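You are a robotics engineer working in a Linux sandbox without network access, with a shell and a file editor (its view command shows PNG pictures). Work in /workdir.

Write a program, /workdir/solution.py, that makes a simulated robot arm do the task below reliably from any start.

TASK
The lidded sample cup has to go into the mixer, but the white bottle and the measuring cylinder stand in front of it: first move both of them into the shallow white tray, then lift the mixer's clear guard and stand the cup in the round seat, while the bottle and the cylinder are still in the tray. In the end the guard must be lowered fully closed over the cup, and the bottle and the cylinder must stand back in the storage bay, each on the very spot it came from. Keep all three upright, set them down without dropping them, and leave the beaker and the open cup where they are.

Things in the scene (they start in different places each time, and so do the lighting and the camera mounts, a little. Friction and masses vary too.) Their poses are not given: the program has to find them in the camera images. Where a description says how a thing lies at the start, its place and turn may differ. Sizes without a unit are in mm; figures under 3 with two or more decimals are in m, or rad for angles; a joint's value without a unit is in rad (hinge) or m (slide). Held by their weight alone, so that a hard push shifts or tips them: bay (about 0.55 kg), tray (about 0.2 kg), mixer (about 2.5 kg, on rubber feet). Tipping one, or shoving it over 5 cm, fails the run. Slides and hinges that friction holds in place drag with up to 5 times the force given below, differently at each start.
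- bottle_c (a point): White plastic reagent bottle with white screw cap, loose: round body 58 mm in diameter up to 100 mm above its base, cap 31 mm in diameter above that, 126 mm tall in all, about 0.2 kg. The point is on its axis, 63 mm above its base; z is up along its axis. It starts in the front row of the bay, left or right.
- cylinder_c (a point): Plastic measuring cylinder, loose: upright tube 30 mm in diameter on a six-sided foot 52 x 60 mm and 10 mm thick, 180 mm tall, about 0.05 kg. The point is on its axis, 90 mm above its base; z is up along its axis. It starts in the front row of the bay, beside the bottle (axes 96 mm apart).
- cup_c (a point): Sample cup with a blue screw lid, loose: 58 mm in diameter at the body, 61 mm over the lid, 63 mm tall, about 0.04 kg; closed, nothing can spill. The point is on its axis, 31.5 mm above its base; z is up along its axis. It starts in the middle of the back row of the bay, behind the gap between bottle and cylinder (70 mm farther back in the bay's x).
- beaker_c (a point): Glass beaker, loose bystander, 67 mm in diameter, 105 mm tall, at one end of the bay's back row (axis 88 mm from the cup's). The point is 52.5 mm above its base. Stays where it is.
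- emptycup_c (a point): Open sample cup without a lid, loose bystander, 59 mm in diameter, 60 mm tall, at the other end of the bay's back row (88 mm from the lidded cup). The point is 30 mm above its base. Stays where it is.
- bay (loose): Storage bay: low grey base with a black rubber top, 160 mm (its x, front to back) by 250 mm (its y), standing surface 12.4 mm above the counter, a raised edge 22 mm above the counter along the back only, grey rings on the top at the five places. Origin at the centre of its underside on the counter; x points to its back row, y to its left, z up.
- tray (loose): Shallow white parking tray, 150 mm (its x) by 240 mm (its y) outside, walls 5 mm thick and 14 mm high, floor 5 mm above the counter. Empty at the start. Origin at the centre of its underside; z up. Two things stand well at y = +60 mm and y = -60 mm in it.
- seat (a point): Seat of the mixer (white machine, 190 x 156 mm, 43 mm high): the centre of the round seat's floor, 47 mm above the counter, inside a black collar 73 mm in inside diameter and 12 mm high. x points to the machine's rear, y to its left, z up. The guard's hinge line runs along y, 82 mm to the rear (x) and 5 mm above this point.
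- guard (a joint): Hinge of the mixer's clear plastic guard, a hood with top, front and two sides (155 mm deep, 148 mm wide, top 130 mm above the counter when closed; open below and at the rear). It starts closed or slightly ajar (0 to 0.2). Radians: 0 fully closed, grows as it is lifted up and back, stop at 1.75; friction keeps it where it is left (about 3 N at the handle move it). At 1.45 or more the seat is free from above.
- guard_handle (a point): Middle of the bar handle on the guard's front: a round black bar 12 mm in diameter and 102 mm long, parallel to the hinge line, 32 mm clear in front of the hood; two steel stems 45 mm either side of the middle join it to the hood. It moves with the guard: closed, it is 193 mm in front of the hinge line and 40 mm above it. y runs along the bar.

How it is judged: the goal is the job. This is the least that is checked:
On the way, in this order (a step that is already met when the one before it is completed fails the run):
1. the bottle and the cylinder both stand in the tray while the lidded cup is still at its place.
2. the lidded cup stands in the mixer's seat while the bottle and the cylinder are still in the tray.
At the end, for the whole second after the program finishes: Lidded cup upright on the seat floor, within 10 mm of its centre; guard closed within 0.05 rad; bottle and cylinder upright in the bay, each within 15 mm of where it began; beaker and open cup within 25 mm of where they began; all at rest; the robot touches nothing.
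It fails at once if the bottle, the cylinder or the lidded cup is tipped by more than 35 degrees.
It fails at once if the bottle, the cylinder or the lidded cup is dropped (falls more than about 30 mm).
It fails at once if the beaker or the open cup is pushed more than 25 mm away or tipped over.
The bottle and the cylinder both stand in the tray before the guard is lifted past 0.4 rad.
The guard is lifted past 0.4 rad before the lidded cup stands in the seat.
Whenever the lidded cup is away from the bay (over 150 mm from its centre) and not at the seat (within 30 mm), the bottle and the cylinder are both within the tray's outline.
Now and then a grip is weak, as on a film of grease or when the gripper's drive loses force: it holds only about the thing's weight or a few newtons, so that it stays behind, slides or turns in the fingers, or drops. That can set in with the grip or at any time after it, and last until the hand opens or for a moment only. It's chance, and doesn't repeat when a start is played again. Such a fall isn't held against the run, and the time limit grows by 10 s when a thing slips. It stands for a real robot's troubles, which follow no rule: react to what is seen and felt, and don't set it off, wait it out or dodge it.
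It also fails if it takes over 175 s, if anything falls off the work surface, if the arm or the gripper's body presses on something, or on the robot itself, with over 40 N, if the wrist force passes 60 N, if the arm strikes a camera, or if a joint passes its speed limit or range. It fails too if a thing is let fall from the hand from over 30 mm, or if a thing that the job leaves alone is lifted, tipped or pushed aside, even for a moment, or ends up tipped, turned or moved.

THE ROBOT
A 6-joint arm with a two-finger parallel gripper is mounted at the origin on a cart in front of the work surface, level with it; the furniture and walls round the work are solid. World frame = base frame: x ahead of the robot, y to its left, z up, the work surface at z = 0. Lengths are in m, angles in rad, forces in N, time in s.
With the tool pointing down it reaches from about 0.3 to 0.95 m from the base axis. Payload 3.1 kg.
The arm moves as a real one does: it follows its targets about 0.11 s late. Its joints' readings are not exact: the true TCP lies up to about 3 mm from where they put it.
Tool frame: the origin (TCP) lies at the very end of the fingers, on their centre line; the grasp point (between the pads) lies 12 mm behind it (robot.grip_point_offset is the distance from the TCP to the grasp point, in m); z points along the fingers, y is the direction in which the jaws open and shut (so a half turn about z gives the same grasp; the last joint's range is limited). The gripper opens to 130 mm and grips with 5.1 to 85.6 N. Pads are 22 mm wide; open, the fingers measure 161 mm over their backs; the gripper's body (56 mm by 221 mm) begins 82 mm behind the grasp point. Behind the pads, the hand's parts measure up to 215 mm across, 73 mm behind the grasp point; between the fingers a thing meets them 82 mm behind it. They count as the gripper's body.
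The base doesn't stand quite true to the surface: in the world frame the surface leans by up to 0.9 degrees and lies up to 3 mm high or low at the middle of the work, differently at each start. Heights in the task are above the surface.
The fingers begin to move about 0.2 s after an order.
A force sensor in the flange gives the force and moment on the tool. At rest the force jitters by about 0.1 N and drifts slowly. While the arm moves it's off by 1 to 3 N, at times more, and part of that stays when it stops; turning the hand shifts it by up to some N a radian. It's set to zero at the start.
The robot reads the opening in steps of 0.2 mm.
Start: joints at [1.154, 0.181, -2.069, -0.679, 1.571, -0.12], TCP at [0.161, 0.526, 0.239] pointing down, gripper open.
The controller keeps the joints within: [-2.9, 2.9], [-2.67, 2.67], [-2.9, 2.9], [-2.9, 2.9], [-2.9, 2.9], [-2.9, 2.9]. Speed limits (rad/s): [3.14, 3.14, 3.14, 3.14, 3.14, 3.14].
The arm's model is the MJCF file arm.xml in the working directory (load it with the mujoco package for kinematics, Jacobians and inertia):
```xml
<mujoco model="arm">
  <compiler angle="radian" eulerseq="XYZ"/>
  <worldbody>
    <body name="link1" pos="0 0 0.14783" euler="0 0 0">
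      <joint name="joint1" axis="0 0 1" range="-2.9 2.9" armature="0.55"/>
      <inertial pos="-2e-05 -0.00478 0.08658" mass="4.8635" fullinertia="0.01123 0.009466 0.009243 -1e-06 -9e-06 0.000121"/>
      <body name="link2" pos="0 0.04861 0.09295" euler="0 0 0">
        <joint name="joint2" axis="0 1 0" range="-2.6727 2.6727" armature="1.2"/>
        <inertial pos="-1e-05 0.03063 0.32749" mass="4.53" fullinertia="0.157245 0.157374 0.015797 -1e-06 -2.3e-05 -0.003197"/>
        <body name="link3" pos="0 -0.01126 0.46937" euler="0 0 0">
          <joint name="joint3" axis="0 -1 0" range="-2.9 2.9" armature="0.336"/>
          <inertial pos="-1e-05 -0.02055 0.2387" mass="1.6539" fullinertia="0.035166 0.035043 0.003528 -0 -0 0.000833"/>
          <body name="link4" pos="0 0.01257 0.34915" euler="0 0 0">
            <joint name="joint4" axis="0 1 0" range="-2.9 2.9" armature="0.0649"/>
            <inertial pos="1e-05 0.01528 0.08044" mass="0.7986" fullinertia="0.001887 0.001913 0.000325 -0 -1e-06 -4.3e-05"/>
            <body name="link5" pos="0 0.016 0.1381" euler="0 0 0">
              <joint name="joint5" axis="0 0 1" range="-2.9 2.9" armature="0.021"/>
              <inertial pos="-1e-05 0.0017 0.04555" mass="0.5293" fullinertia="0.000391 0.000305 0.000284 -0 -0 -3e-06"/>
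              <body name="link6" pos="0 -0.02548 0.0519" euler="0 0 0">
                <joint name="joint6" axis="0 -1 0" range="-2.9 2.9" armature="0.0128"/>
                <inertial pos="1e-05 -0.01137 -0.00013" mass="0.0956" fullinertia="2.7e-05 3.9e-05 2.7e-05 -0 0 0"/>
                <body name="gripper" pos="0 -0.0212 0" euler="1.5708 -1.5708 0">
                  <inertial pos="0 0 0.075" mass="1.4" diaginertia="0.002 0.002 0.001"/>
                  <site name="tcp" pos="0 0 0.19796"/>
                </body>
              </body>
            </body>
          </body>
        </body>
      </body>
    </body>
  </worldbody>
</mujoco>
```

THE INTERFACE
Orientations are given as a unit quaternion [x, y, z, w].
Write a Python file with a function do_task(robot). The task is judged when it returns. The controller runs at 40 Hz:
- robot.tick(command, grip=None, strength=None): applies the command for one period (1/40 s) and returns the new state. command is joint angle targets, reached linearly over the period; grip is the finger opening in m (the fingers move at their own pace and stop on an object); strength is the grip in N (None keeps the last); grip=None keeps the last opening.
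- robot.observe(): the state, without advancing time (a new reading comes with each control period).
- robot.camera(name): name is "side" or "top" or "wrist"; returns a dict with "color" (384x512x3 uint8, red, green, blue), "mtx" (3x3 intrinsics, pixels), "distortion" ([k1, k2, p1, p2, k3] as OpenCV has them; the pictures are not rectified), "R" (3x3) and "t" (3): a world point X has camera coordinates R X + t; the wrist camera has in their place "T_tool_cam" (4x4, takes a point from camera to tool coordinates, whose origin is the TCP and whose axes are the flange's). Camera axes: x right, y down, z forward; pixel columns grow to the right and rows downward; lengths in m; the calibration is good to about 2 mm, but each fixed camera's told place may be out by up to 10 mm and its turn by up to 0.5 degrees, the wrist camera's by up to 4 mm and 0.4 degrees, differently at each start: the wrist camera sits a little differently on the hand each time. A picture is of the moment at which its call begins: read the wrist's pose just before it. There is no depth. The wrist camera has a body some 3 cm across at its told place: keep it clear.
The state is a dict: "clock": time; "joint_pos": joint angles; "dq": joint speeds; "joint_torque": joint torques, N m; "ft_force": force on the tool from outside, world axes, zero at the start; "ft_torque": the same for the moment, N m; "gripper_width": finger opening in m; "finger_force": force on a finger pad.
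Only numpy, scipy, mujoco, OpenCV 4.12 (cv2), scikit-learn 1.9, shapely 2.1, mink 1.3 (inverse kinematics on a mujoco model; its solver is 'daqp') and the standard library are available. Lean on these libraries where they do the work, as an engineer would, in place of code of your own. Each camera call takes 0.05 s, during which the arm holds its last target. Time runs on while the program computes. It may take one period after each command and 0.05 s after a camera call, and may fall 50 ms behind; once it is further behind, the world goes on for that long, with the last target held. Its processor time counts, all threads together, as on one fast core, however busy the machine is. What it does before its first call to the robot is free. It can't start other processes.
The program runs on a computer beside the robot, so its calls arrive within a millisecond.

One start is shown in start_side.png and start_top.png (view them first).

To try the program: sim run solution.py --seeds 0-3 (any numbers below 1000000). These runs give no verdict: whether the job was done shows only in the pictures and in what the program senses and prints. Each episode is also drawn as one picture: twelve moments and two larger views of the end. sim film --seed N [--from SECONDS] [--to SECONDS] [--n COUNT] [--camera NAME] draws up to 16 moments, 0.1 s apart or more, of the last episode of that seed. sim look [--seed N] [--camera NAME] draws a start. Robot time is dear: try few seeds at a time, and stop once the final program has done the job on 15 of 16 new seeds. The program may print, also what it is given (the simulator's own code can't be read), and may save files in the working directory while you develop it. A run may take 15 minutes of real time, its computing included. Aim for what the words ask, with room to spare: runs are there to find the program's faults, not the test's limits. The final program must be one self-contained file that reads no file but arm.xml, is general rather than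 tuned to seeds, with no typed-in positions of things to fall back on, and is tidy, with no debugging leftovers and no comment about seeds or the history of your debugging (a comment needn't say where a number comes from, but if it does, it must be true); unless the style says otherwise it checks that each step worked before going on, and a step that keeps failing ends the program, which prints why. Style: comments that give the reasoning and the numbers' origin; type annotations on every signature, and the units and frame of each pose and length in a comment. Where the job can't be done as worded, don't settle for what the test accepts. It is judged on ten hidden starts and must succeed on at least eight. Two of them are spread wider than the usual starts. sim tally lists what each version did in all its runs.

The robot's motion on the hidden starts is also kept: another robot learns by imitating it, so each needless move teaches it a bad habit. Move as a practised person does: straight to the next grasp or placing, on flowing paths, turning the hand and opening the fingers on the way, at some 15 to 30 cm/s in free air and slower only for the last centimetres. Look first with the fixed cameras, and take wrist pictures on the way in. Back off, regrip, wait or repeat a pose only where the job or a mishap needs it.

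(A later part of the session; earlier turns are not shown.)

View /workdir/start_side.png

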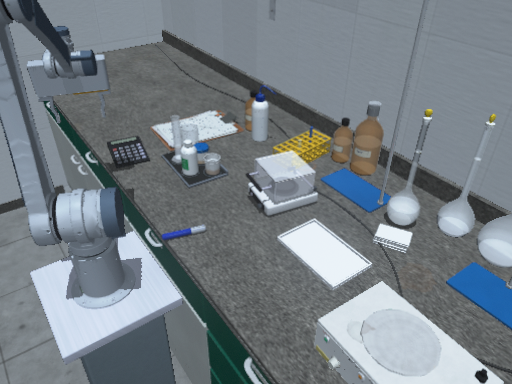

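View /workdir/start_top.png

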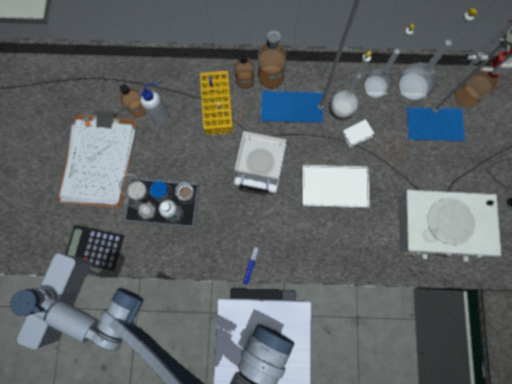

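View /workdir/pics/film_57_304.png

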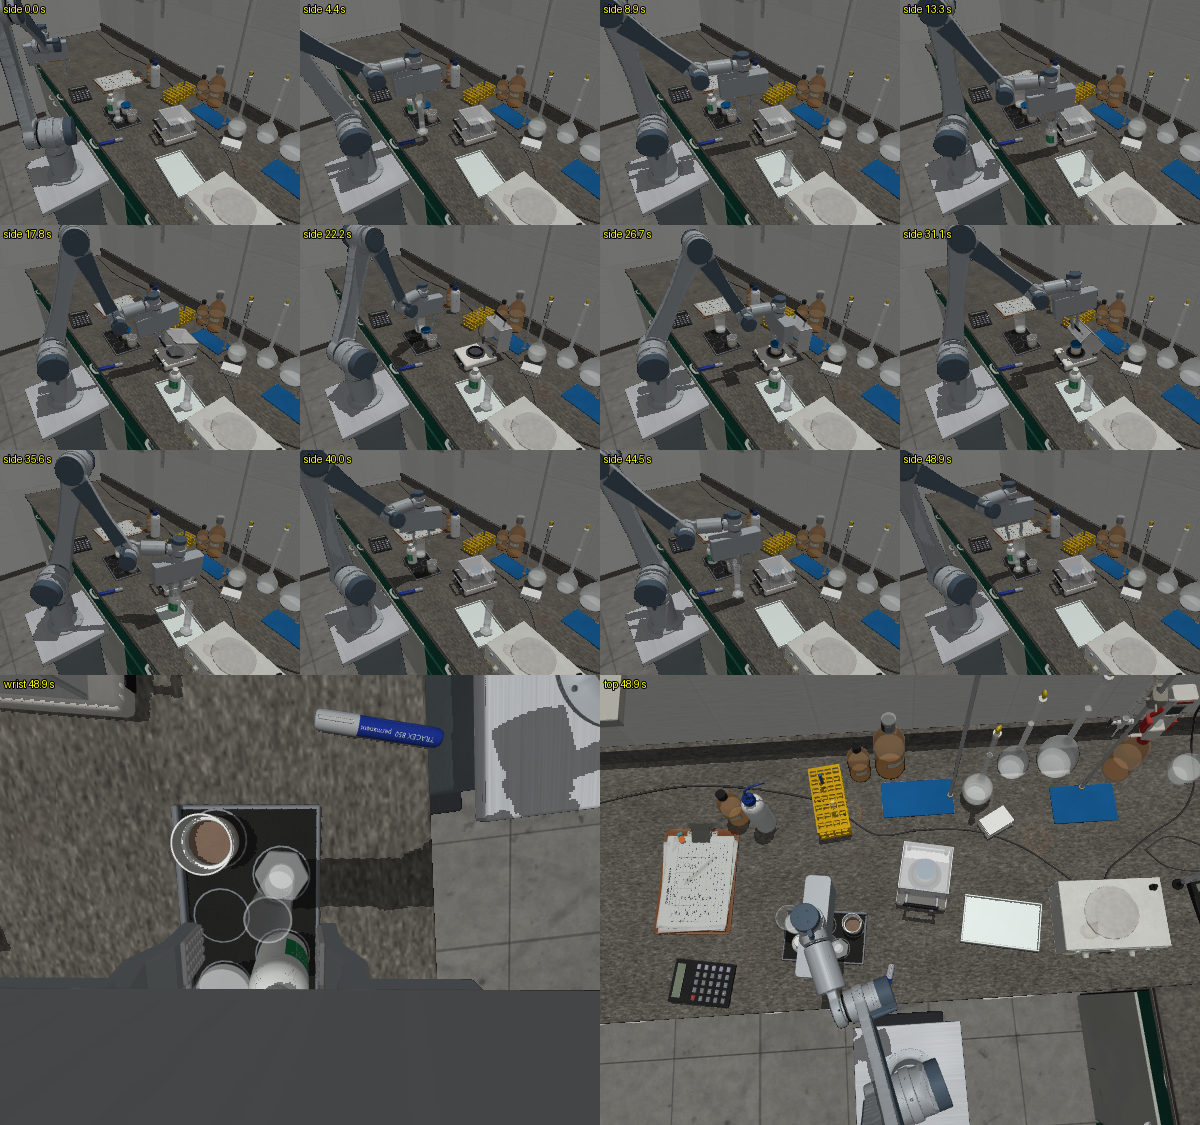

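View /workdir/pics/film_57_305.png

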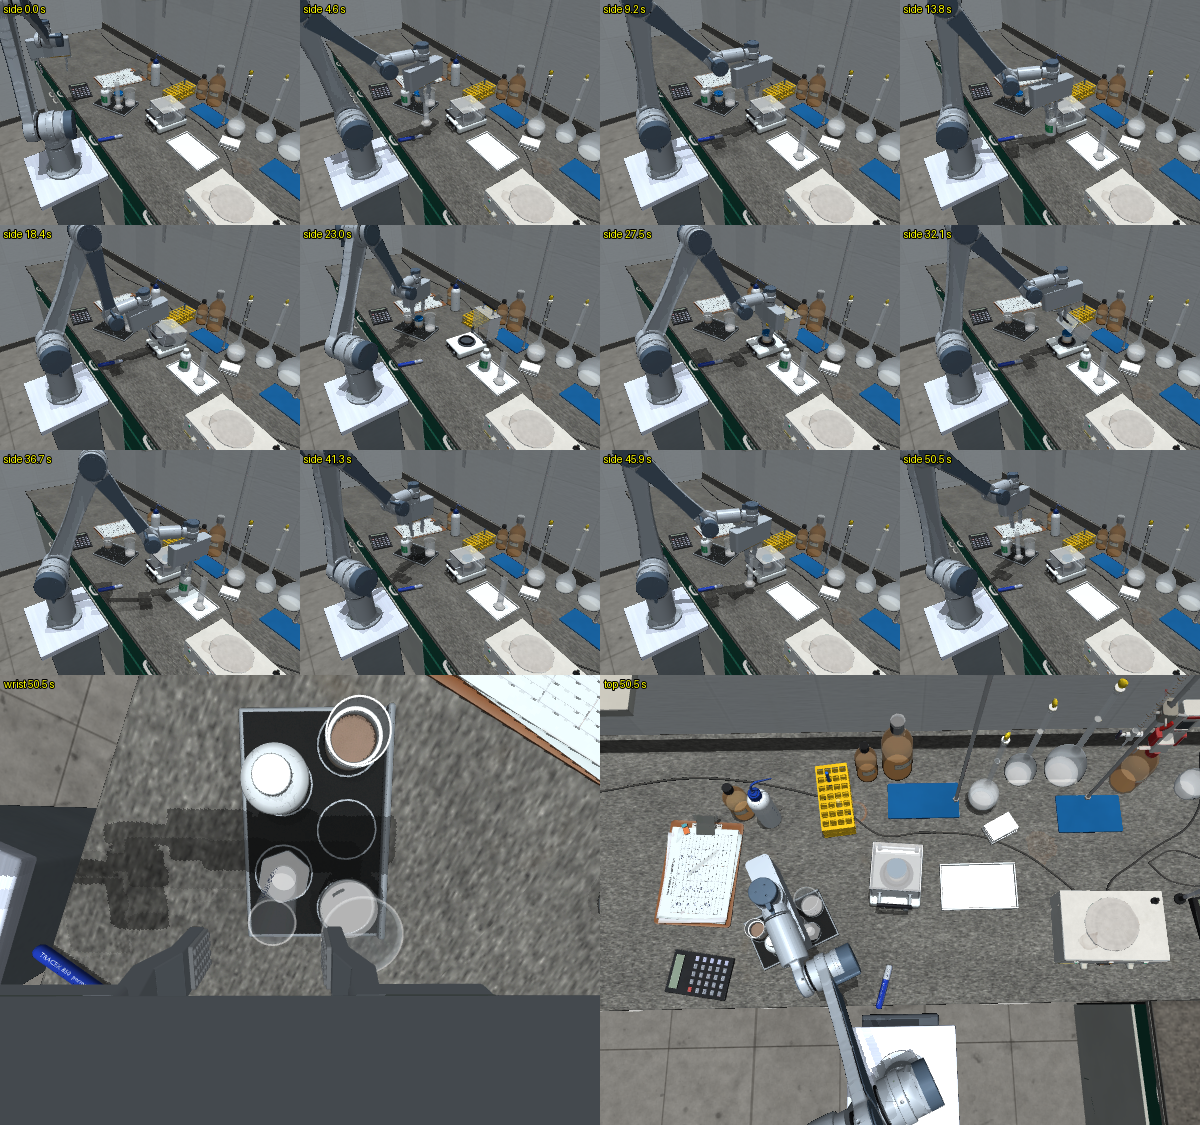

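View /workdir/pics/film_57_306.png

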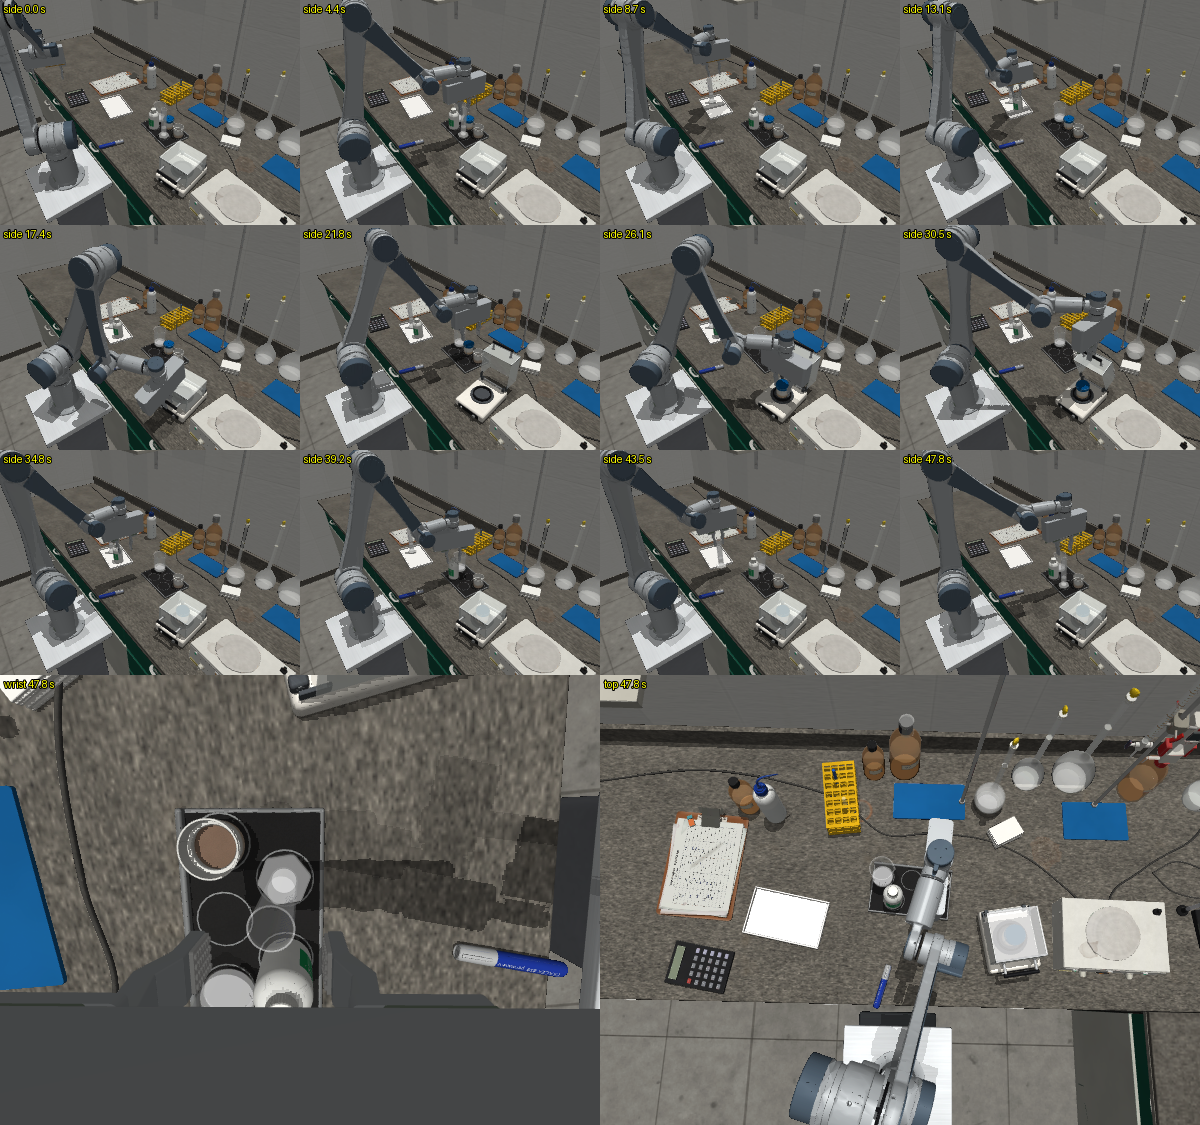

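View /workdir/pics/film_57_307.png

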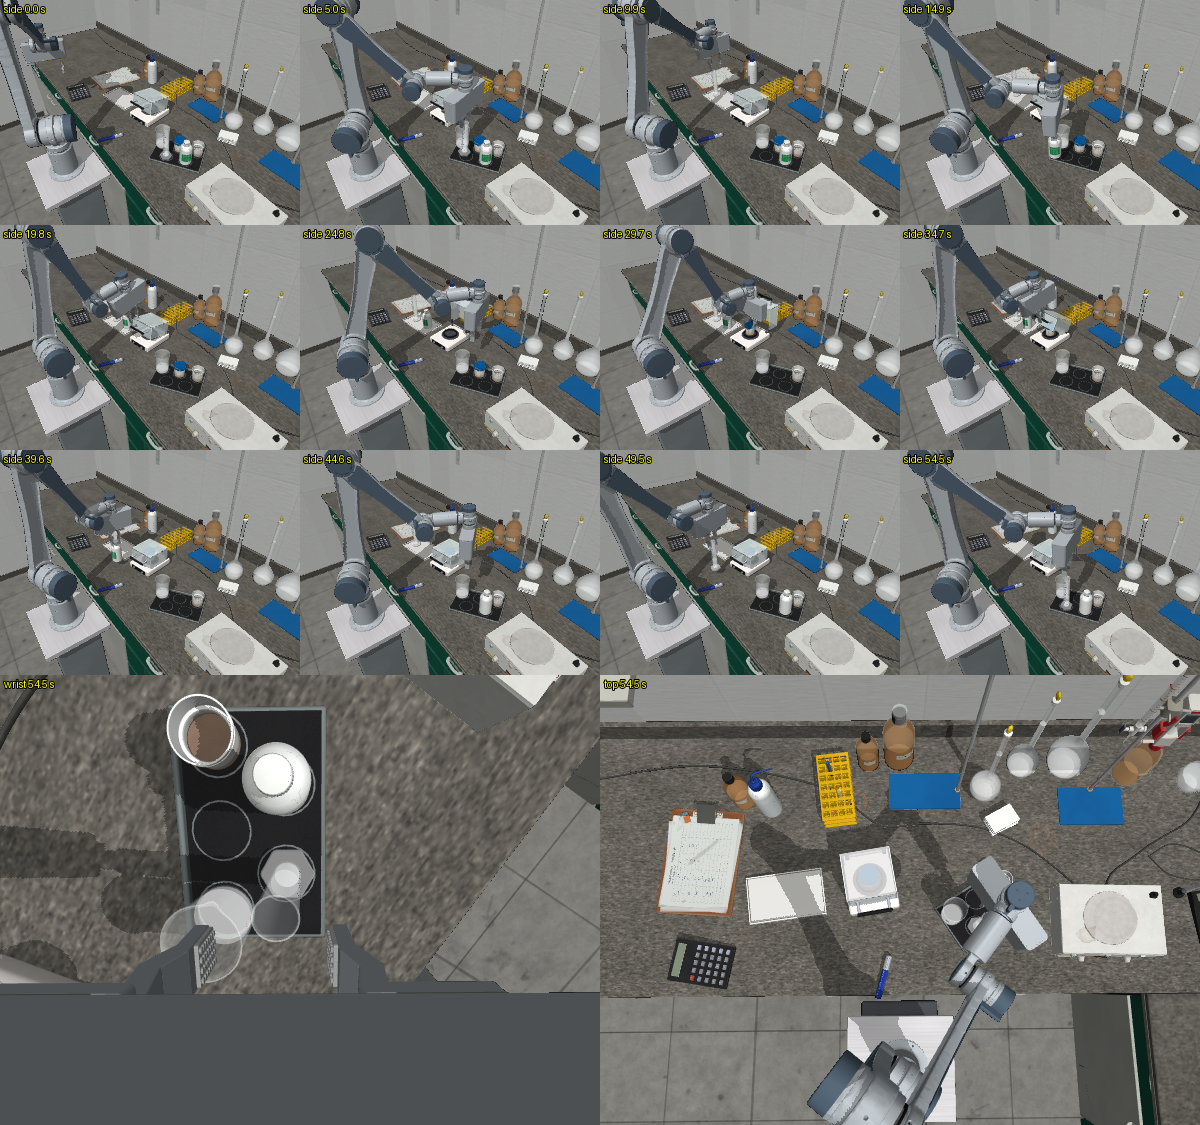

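```bash
cd /workdir && sim run solution.py --seeds 308-311
```

```text
seed 308: ran (45.63 s, 0.07 s of it while the program computed)
  peaks (forces smoothed over 0.04 s; joint_speed as a share of its limit): {'wrist_N': 19.12, 'joint_speed': 0.46}
  printed:
    done
seed 309: ran (48.9 s, 0.07 s of it while the program computed)
  peaks (forces smoothed over 0.04 s; joint_speed as a share of its limit): {'wrist_N': 17.73, 'joint_speed': 0.53}
  printed:
    done
seed 310: ran (48.48 s, 0.07 s of it while the program computed)
  peaks (forces smoothed over 0.04 s; joint_speed as a share of its limit): {'wrist_N': 19.45, 'joint_speed': 0.44}
  printed:
    the cup has slipped out of the fingers
    done
seed 311: ran (45.23 s, 0.07 s of it while the program computed)
  peaks (forces smoothed over 0.04 s; joint_speed as a share of its limit): {'wrist_N': 22.1, 'joint_speed': 0.44}
  printed:
    done
seed 308 drawn, picture: /workdir/pics/film_61_308.png
seed 309 drawn, picture: /workdir/pics/film_61_309.png
seed 310 drawn, picture: /workdir/pics/film_61_310.png
seed 311 drawn, picture: /workdir/pics/film_61_311.png
4 run
```

View /workdir/pics/film_61_308.png

View /workdir/pics/film_61_309.png

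View /workdir/pics/film_61_310.png

View /workdir/pics/film_61_311.png

```bash
cd /workdir && sim film --seed 310 --from 20 --to 27.5 --n 16 --camera wrist
```

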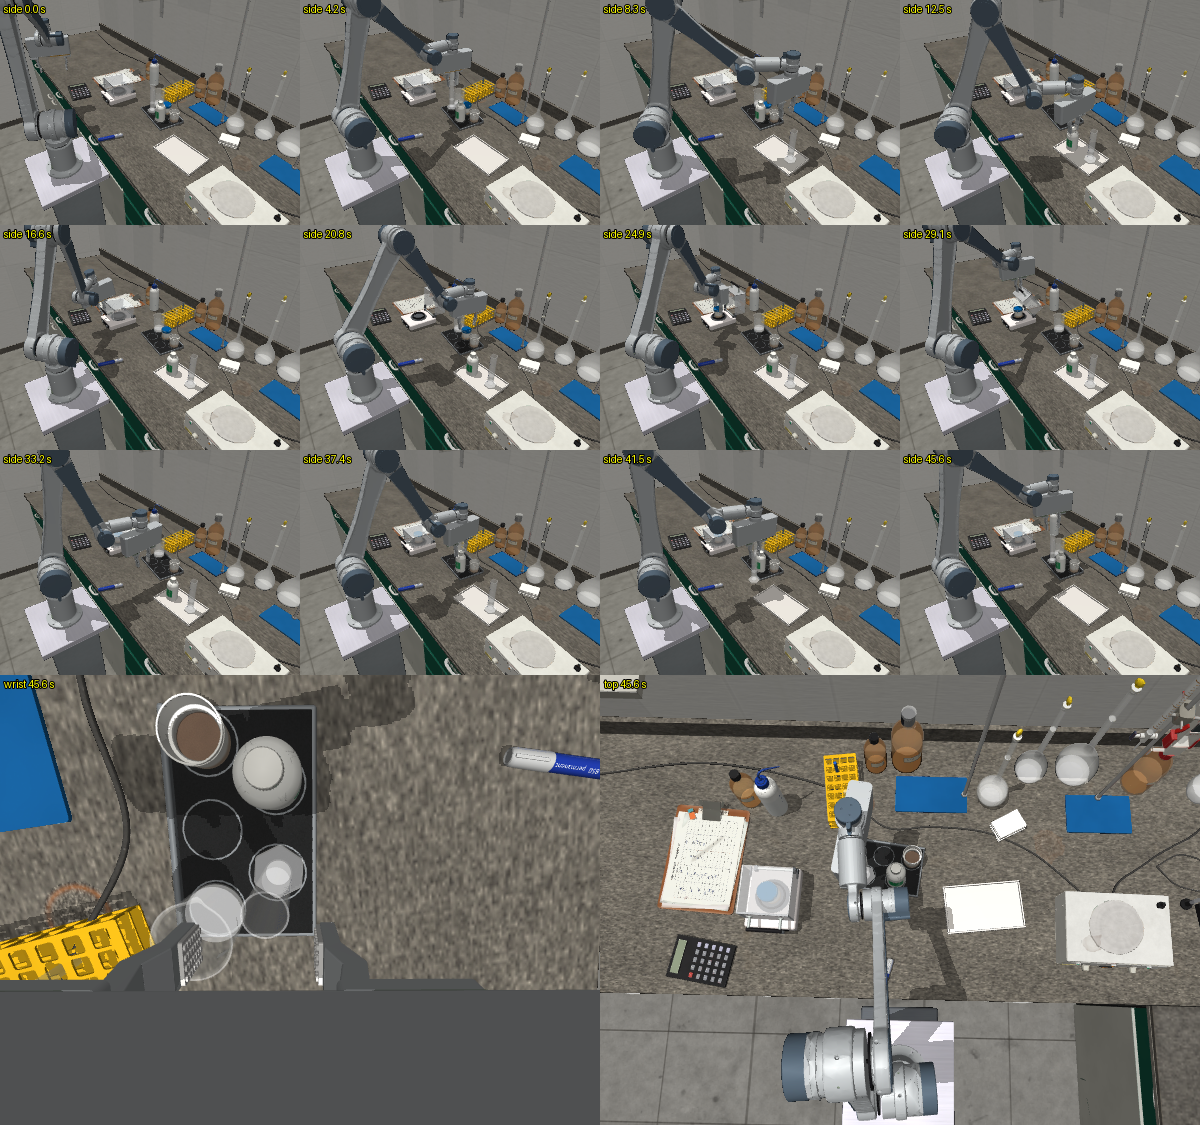

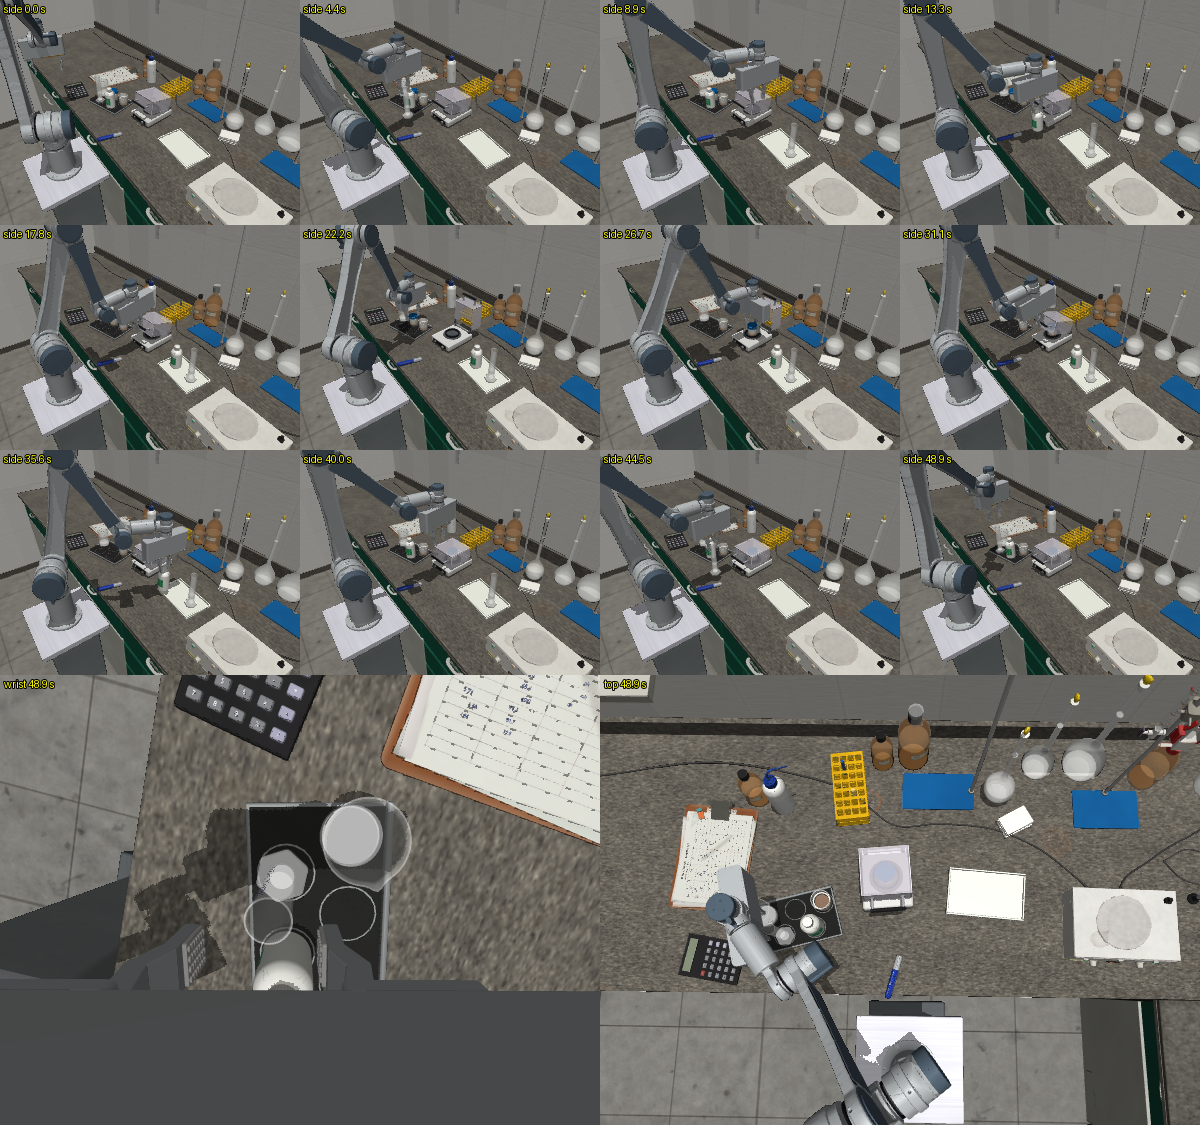

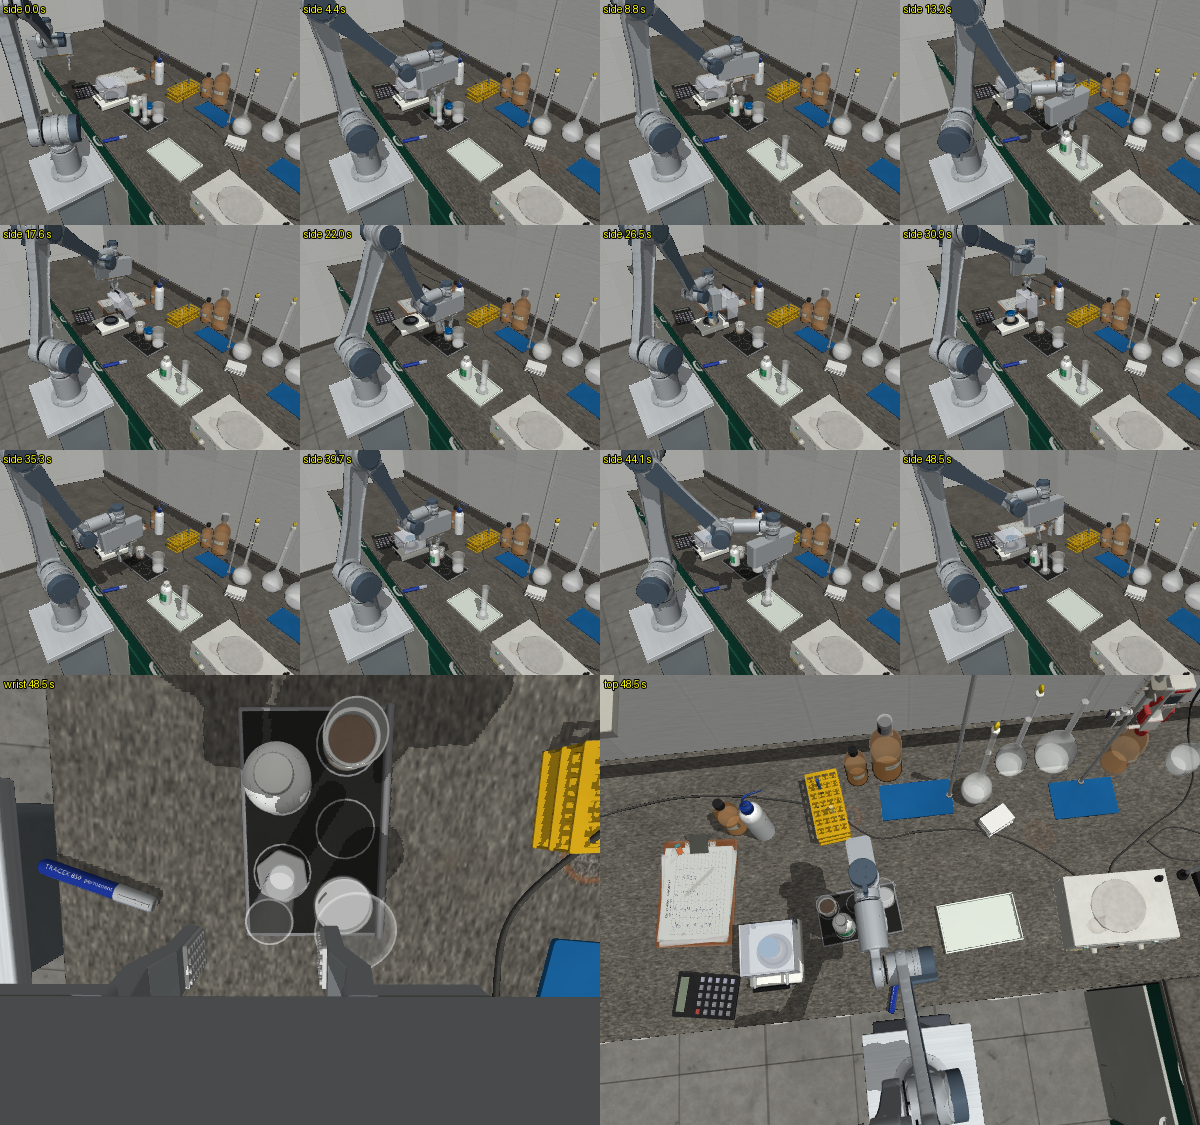

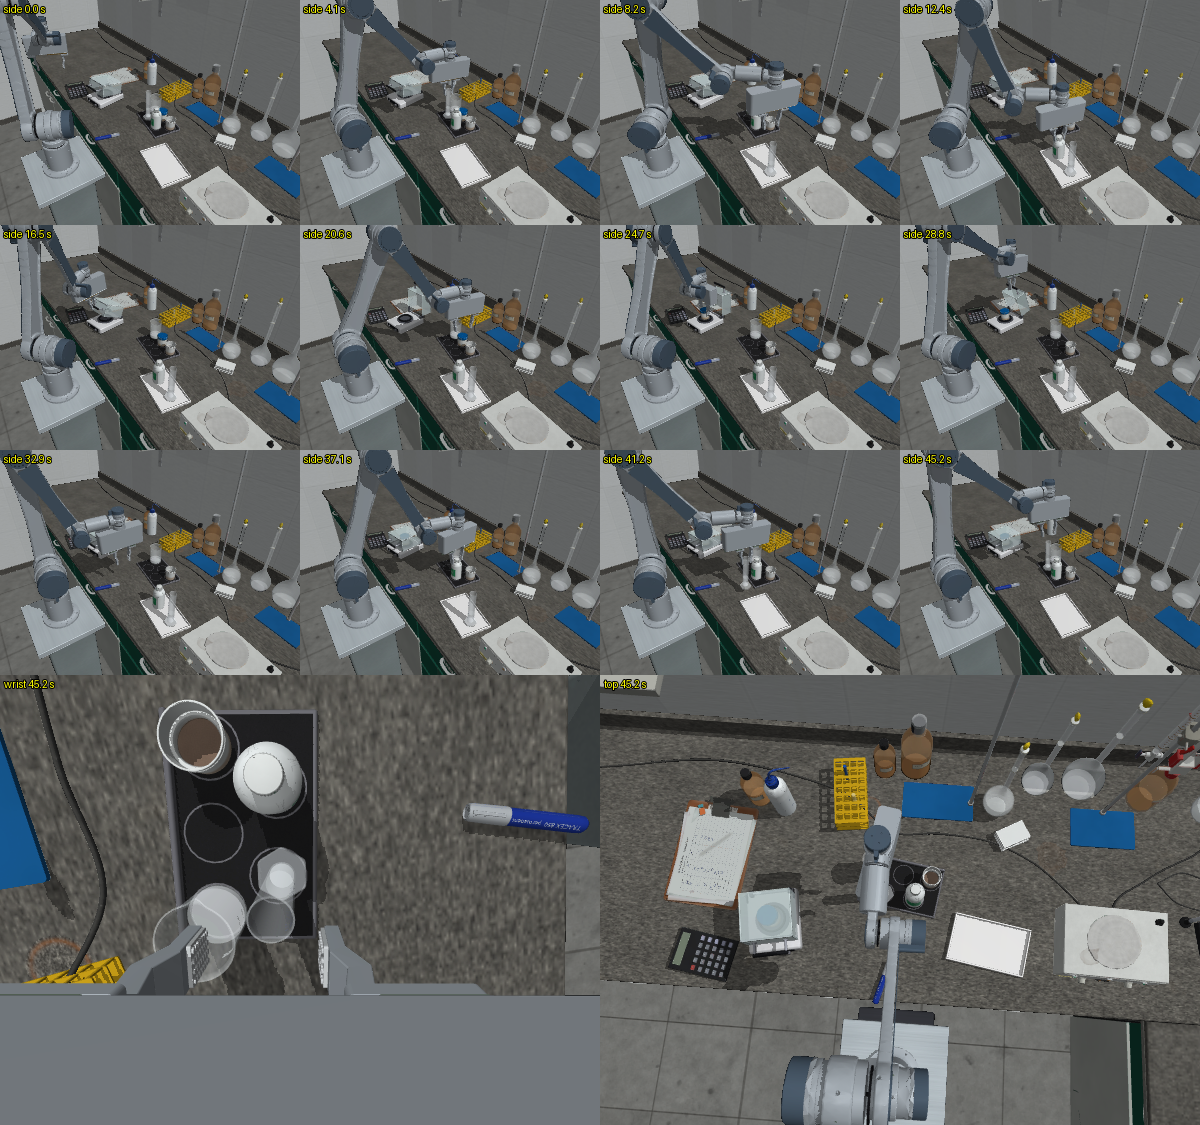

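```text
picture: /workdir/pics/part_12_310.png
```

View /workdir/pics/part_12_310.png

```bash
cd /workdir && sim run solution.py --seeds 312-315
```

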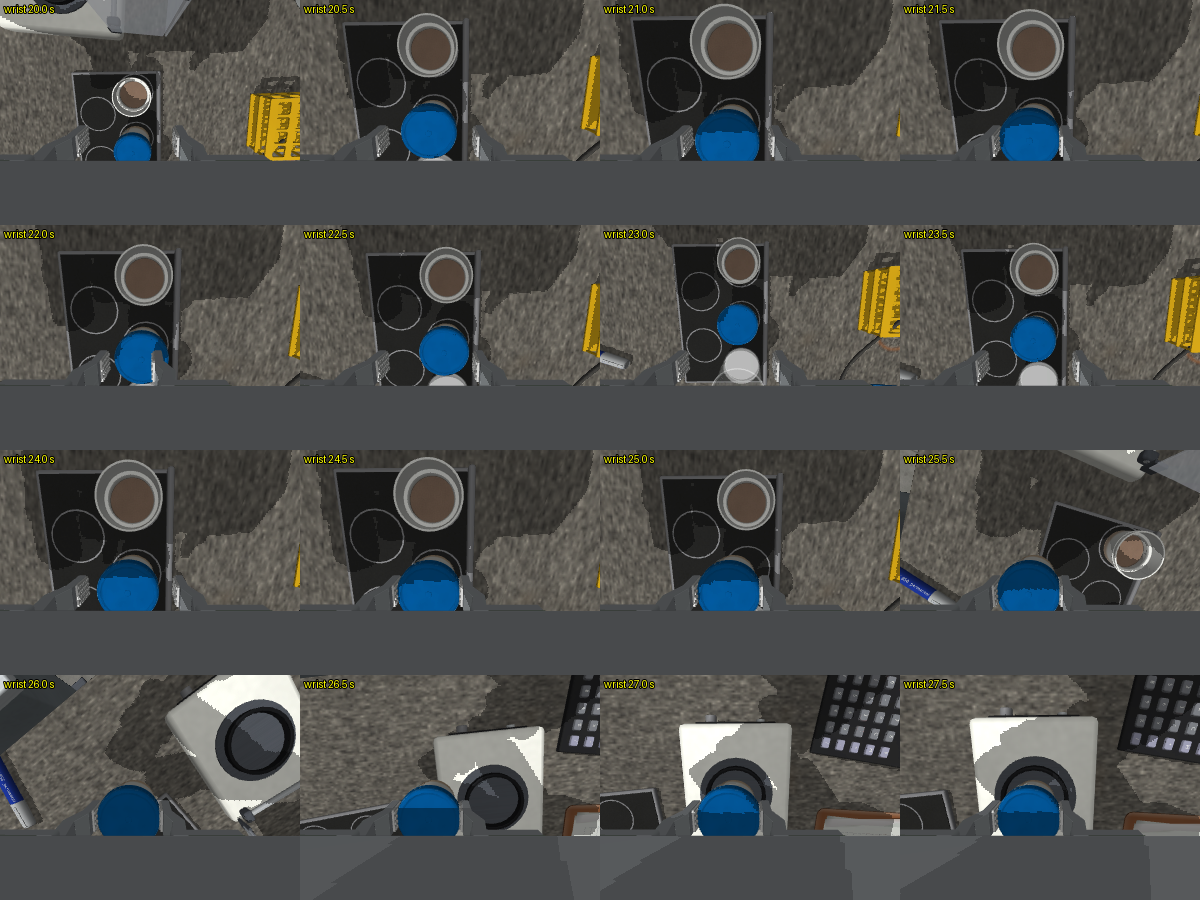

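```text
seed 312: ran (47.2 s, 0.07 s of it while the program computed)
  peaks (forces smoothed over 0.04 s; joint_speed as a share of its limit): {'wrist_N': 15.73, 'joint_speed': 0.54}
  printed:
    done
seed 313: ran (44.54 s, 0.07 s of it while the program computed)
  peaks (forces smoothed over 0.04 s; joint_speed as a share of its limit): {'wrist_N': 19.24, 'joint_speed': 0.49}
  printed:
    done
seed 314: ran (50.74 s, 0.07 s of it while the program computed)
  peaks (forces smoothed over 0.04 s; joint_speed as a share of its limit): {'wrist_N': 19.31, 'joint_speed': 0.49}
  printed:
    done
seed 315: ran (45.19 s, 0.07 s of it while the program computed)
  peaks (forces smoothed over 0.04 s; joint_speed as a share of its limit): {'wrist_N': 17.7, 'joint_speed': 0.5}
  printed:
    done
seed 312 drawn, picture: /workdir/pics/film_65_312.png
seed 313 drawn, picture: /workdir/pics/film_65_313.png
seed 314 drawn, picture: /workdir/pics/film_65_314.png
seed 315 drawn, picture: /workdir/pics/film_65_315.png
4 run
```

View /workdir/pics/film_65_312.png

View /workdir/pics/film_65_313.png

View /workdir/pics/film_65_314.png

View /workdir/pics/film_65_315.png

```bash
cd /workdir && sim tally; md5sum solution.py; grep -nE "seed|debug|open\(|pickle" solution.py
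```

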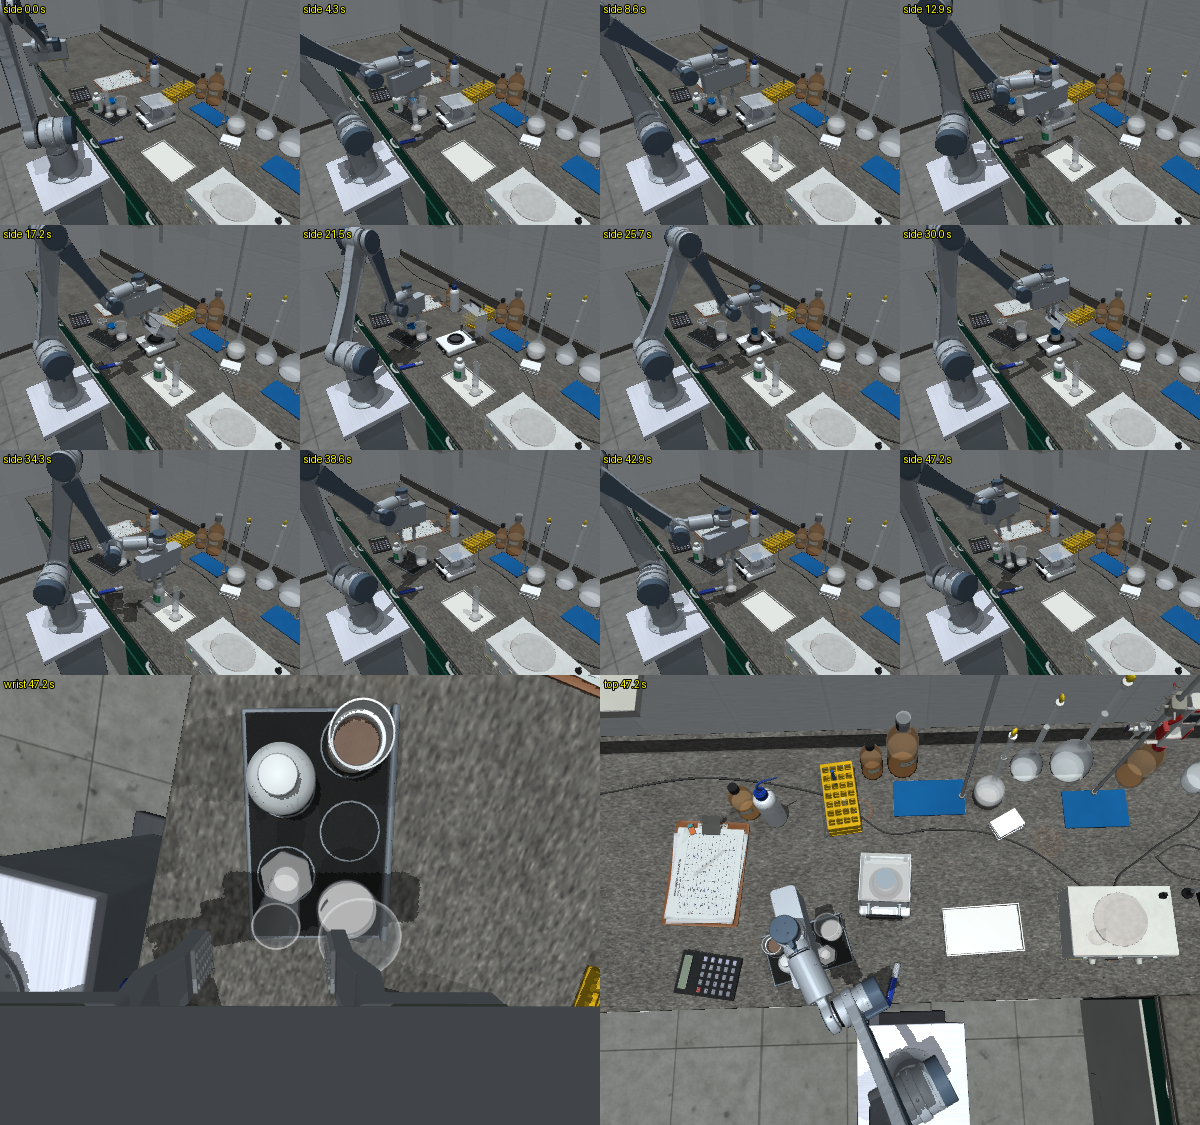

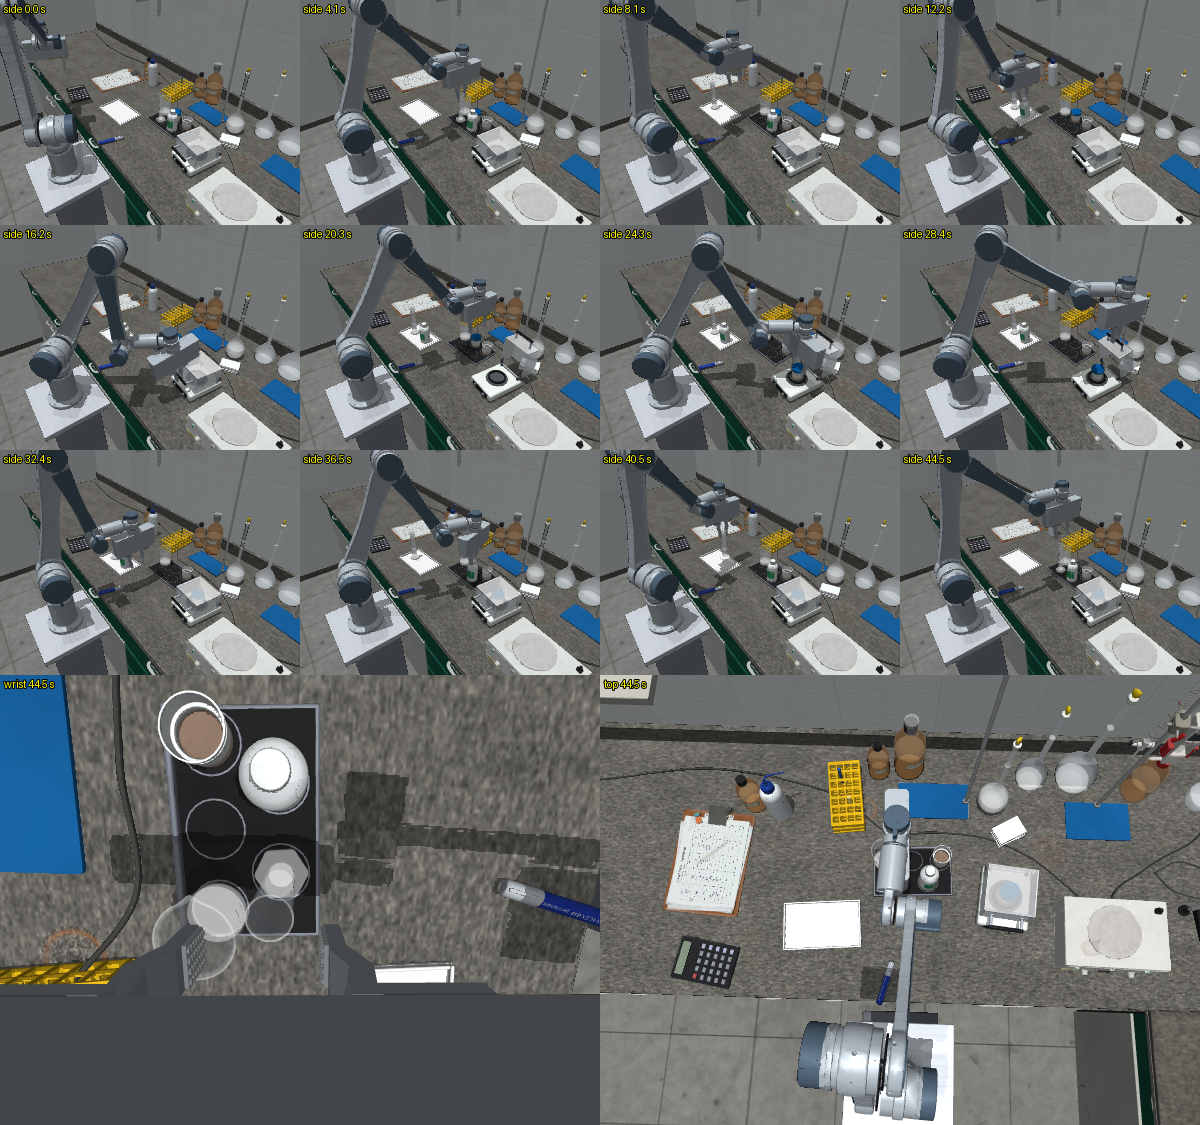

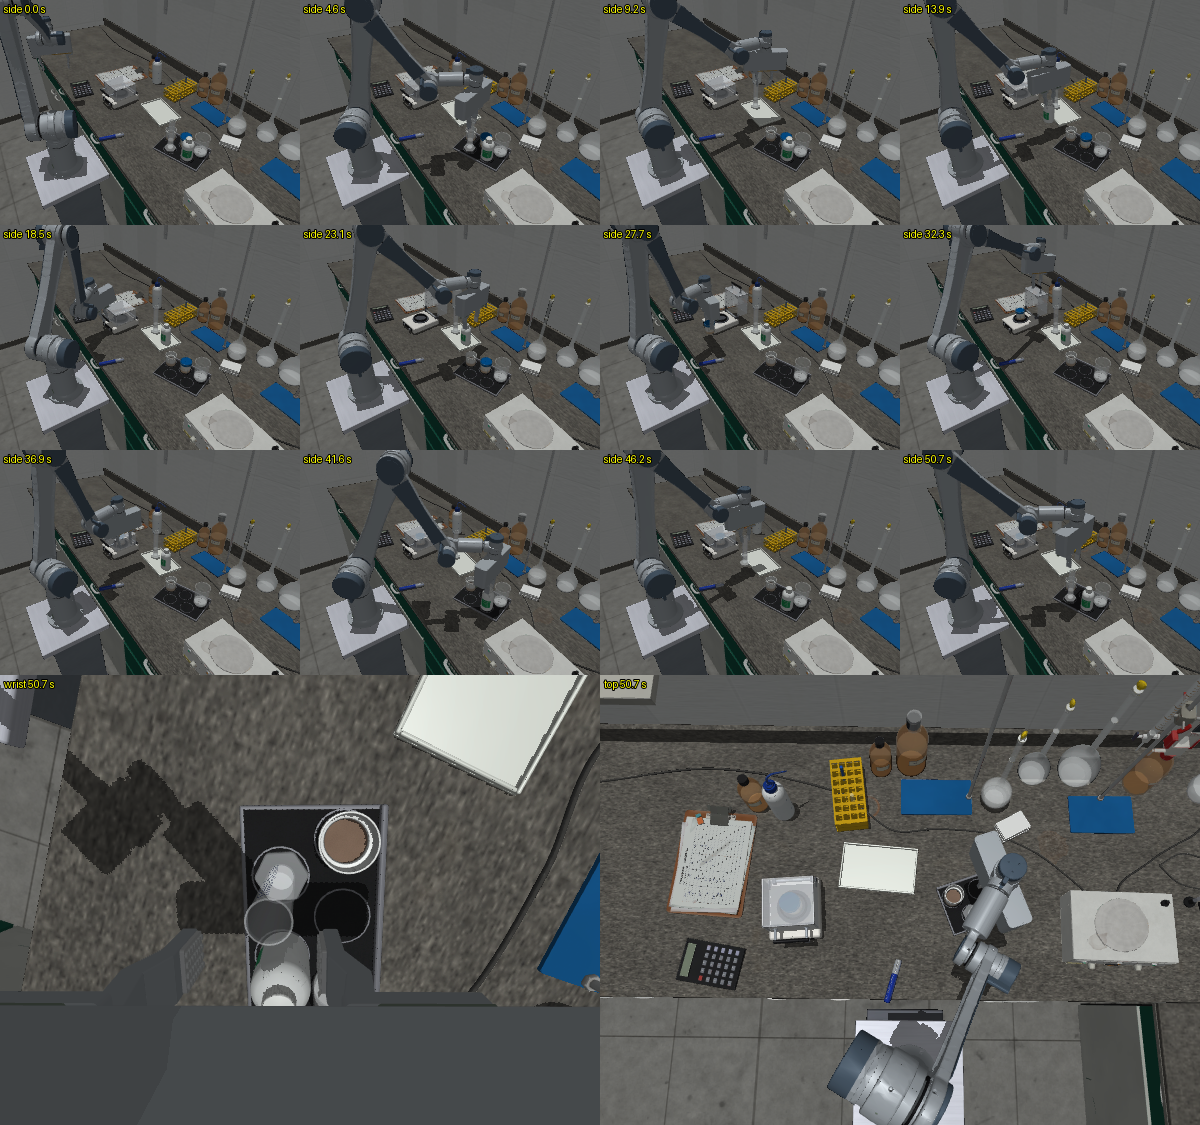

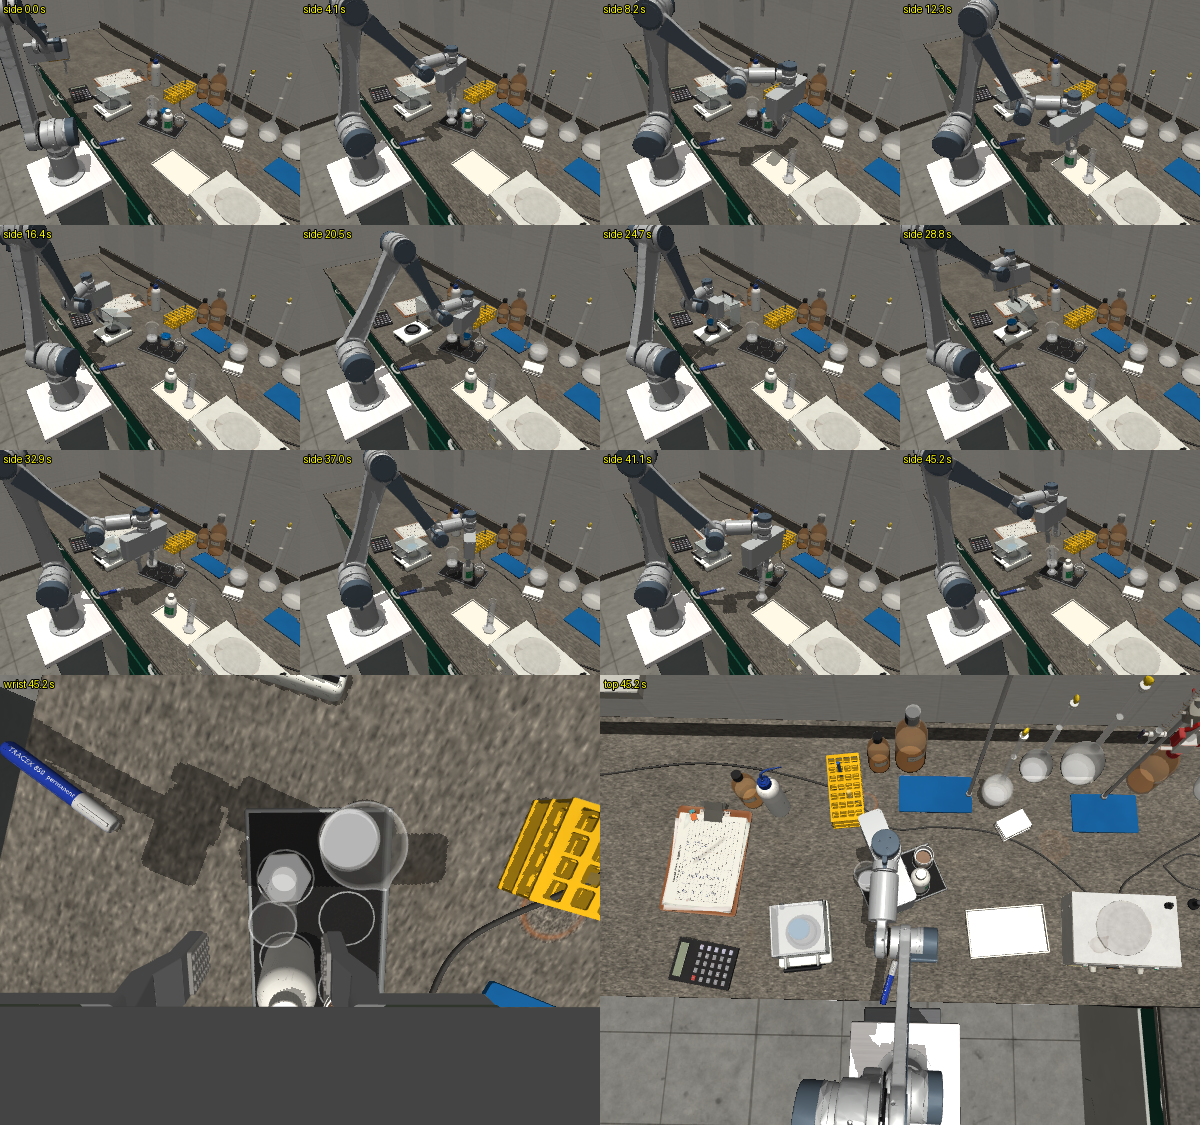

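```text
versions 1-4: 5 runs
version 5, dev/logged.py: 5 runs, on seeds 1-5; peak wrist force 20 N, highest fall 0 mm, largest shift of a thing to be left alone 735 mm
version 6, dev/logged.py: 4 runs, on seeds 2-3,70-71; peak wrist force 20 N, highest fall 0 mm, largest shift of a thing to be left alone 418 mm
version 7, dev/fault.py: 1 runs, on seeds 70; peak wrist force 8 N, highest fall 7 mm, largest shift of a thing to be left alone 419 mm
version 8, dev/fault.py: 1 runs, on seeds 3; peak wrist force 18 N, highest fall 44 mm, largest shift of a thing to be left alone 428 mm
version 9, dev/fault.py: 1 runs, on seeds 19; peak wrist force 19 N, highest fall 0 mm, largest shift of a thing to be left alone 2 mm
version 10, dev/logged.py: 4 runs, on seeds 19-22; peak wrist force 19 N, highest fall 0 mm, largest shift of a thing to be left alone 3 mm
version 11, solution.py: 12 runs, on seeds 100-111; peak wrist force 22 N, highest fall 0 mm, largest shift of a thing to be left alone 3 mm
version 12, dev/logged.py: 1 runs, on seeds 108; peak wrist force 19 N, highest fall 0 mm, largest shift of a thing to be left alone 1 mm
version 13, solution.py: 13 runs, on seeds 108,200-211; peak wrist force 25 N, highest fall 0 mm, largest shift of a thing to be left alone 434 mm
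version 14, dev/logged.py: 1 runs, on seeds 210; peak wrist force 23 N, highest fall 0 mm, largest shift of a thing to be left alone 434 mm
version 15, dev/logged.py: 1 runs, on seeds 210; peak wrist force 21 N, highest fall 0 mm, largest shift of a thing to be left alone 1 mm
version 16, solution.py as it stands: 16 runs, on seeds 300-315; peak wrist force 28 N, highest fall 0 mm, largest shift of a thing to be left alone 4 mm
04d431cbffa66a925f986ccda4a3af86  solution.py
```

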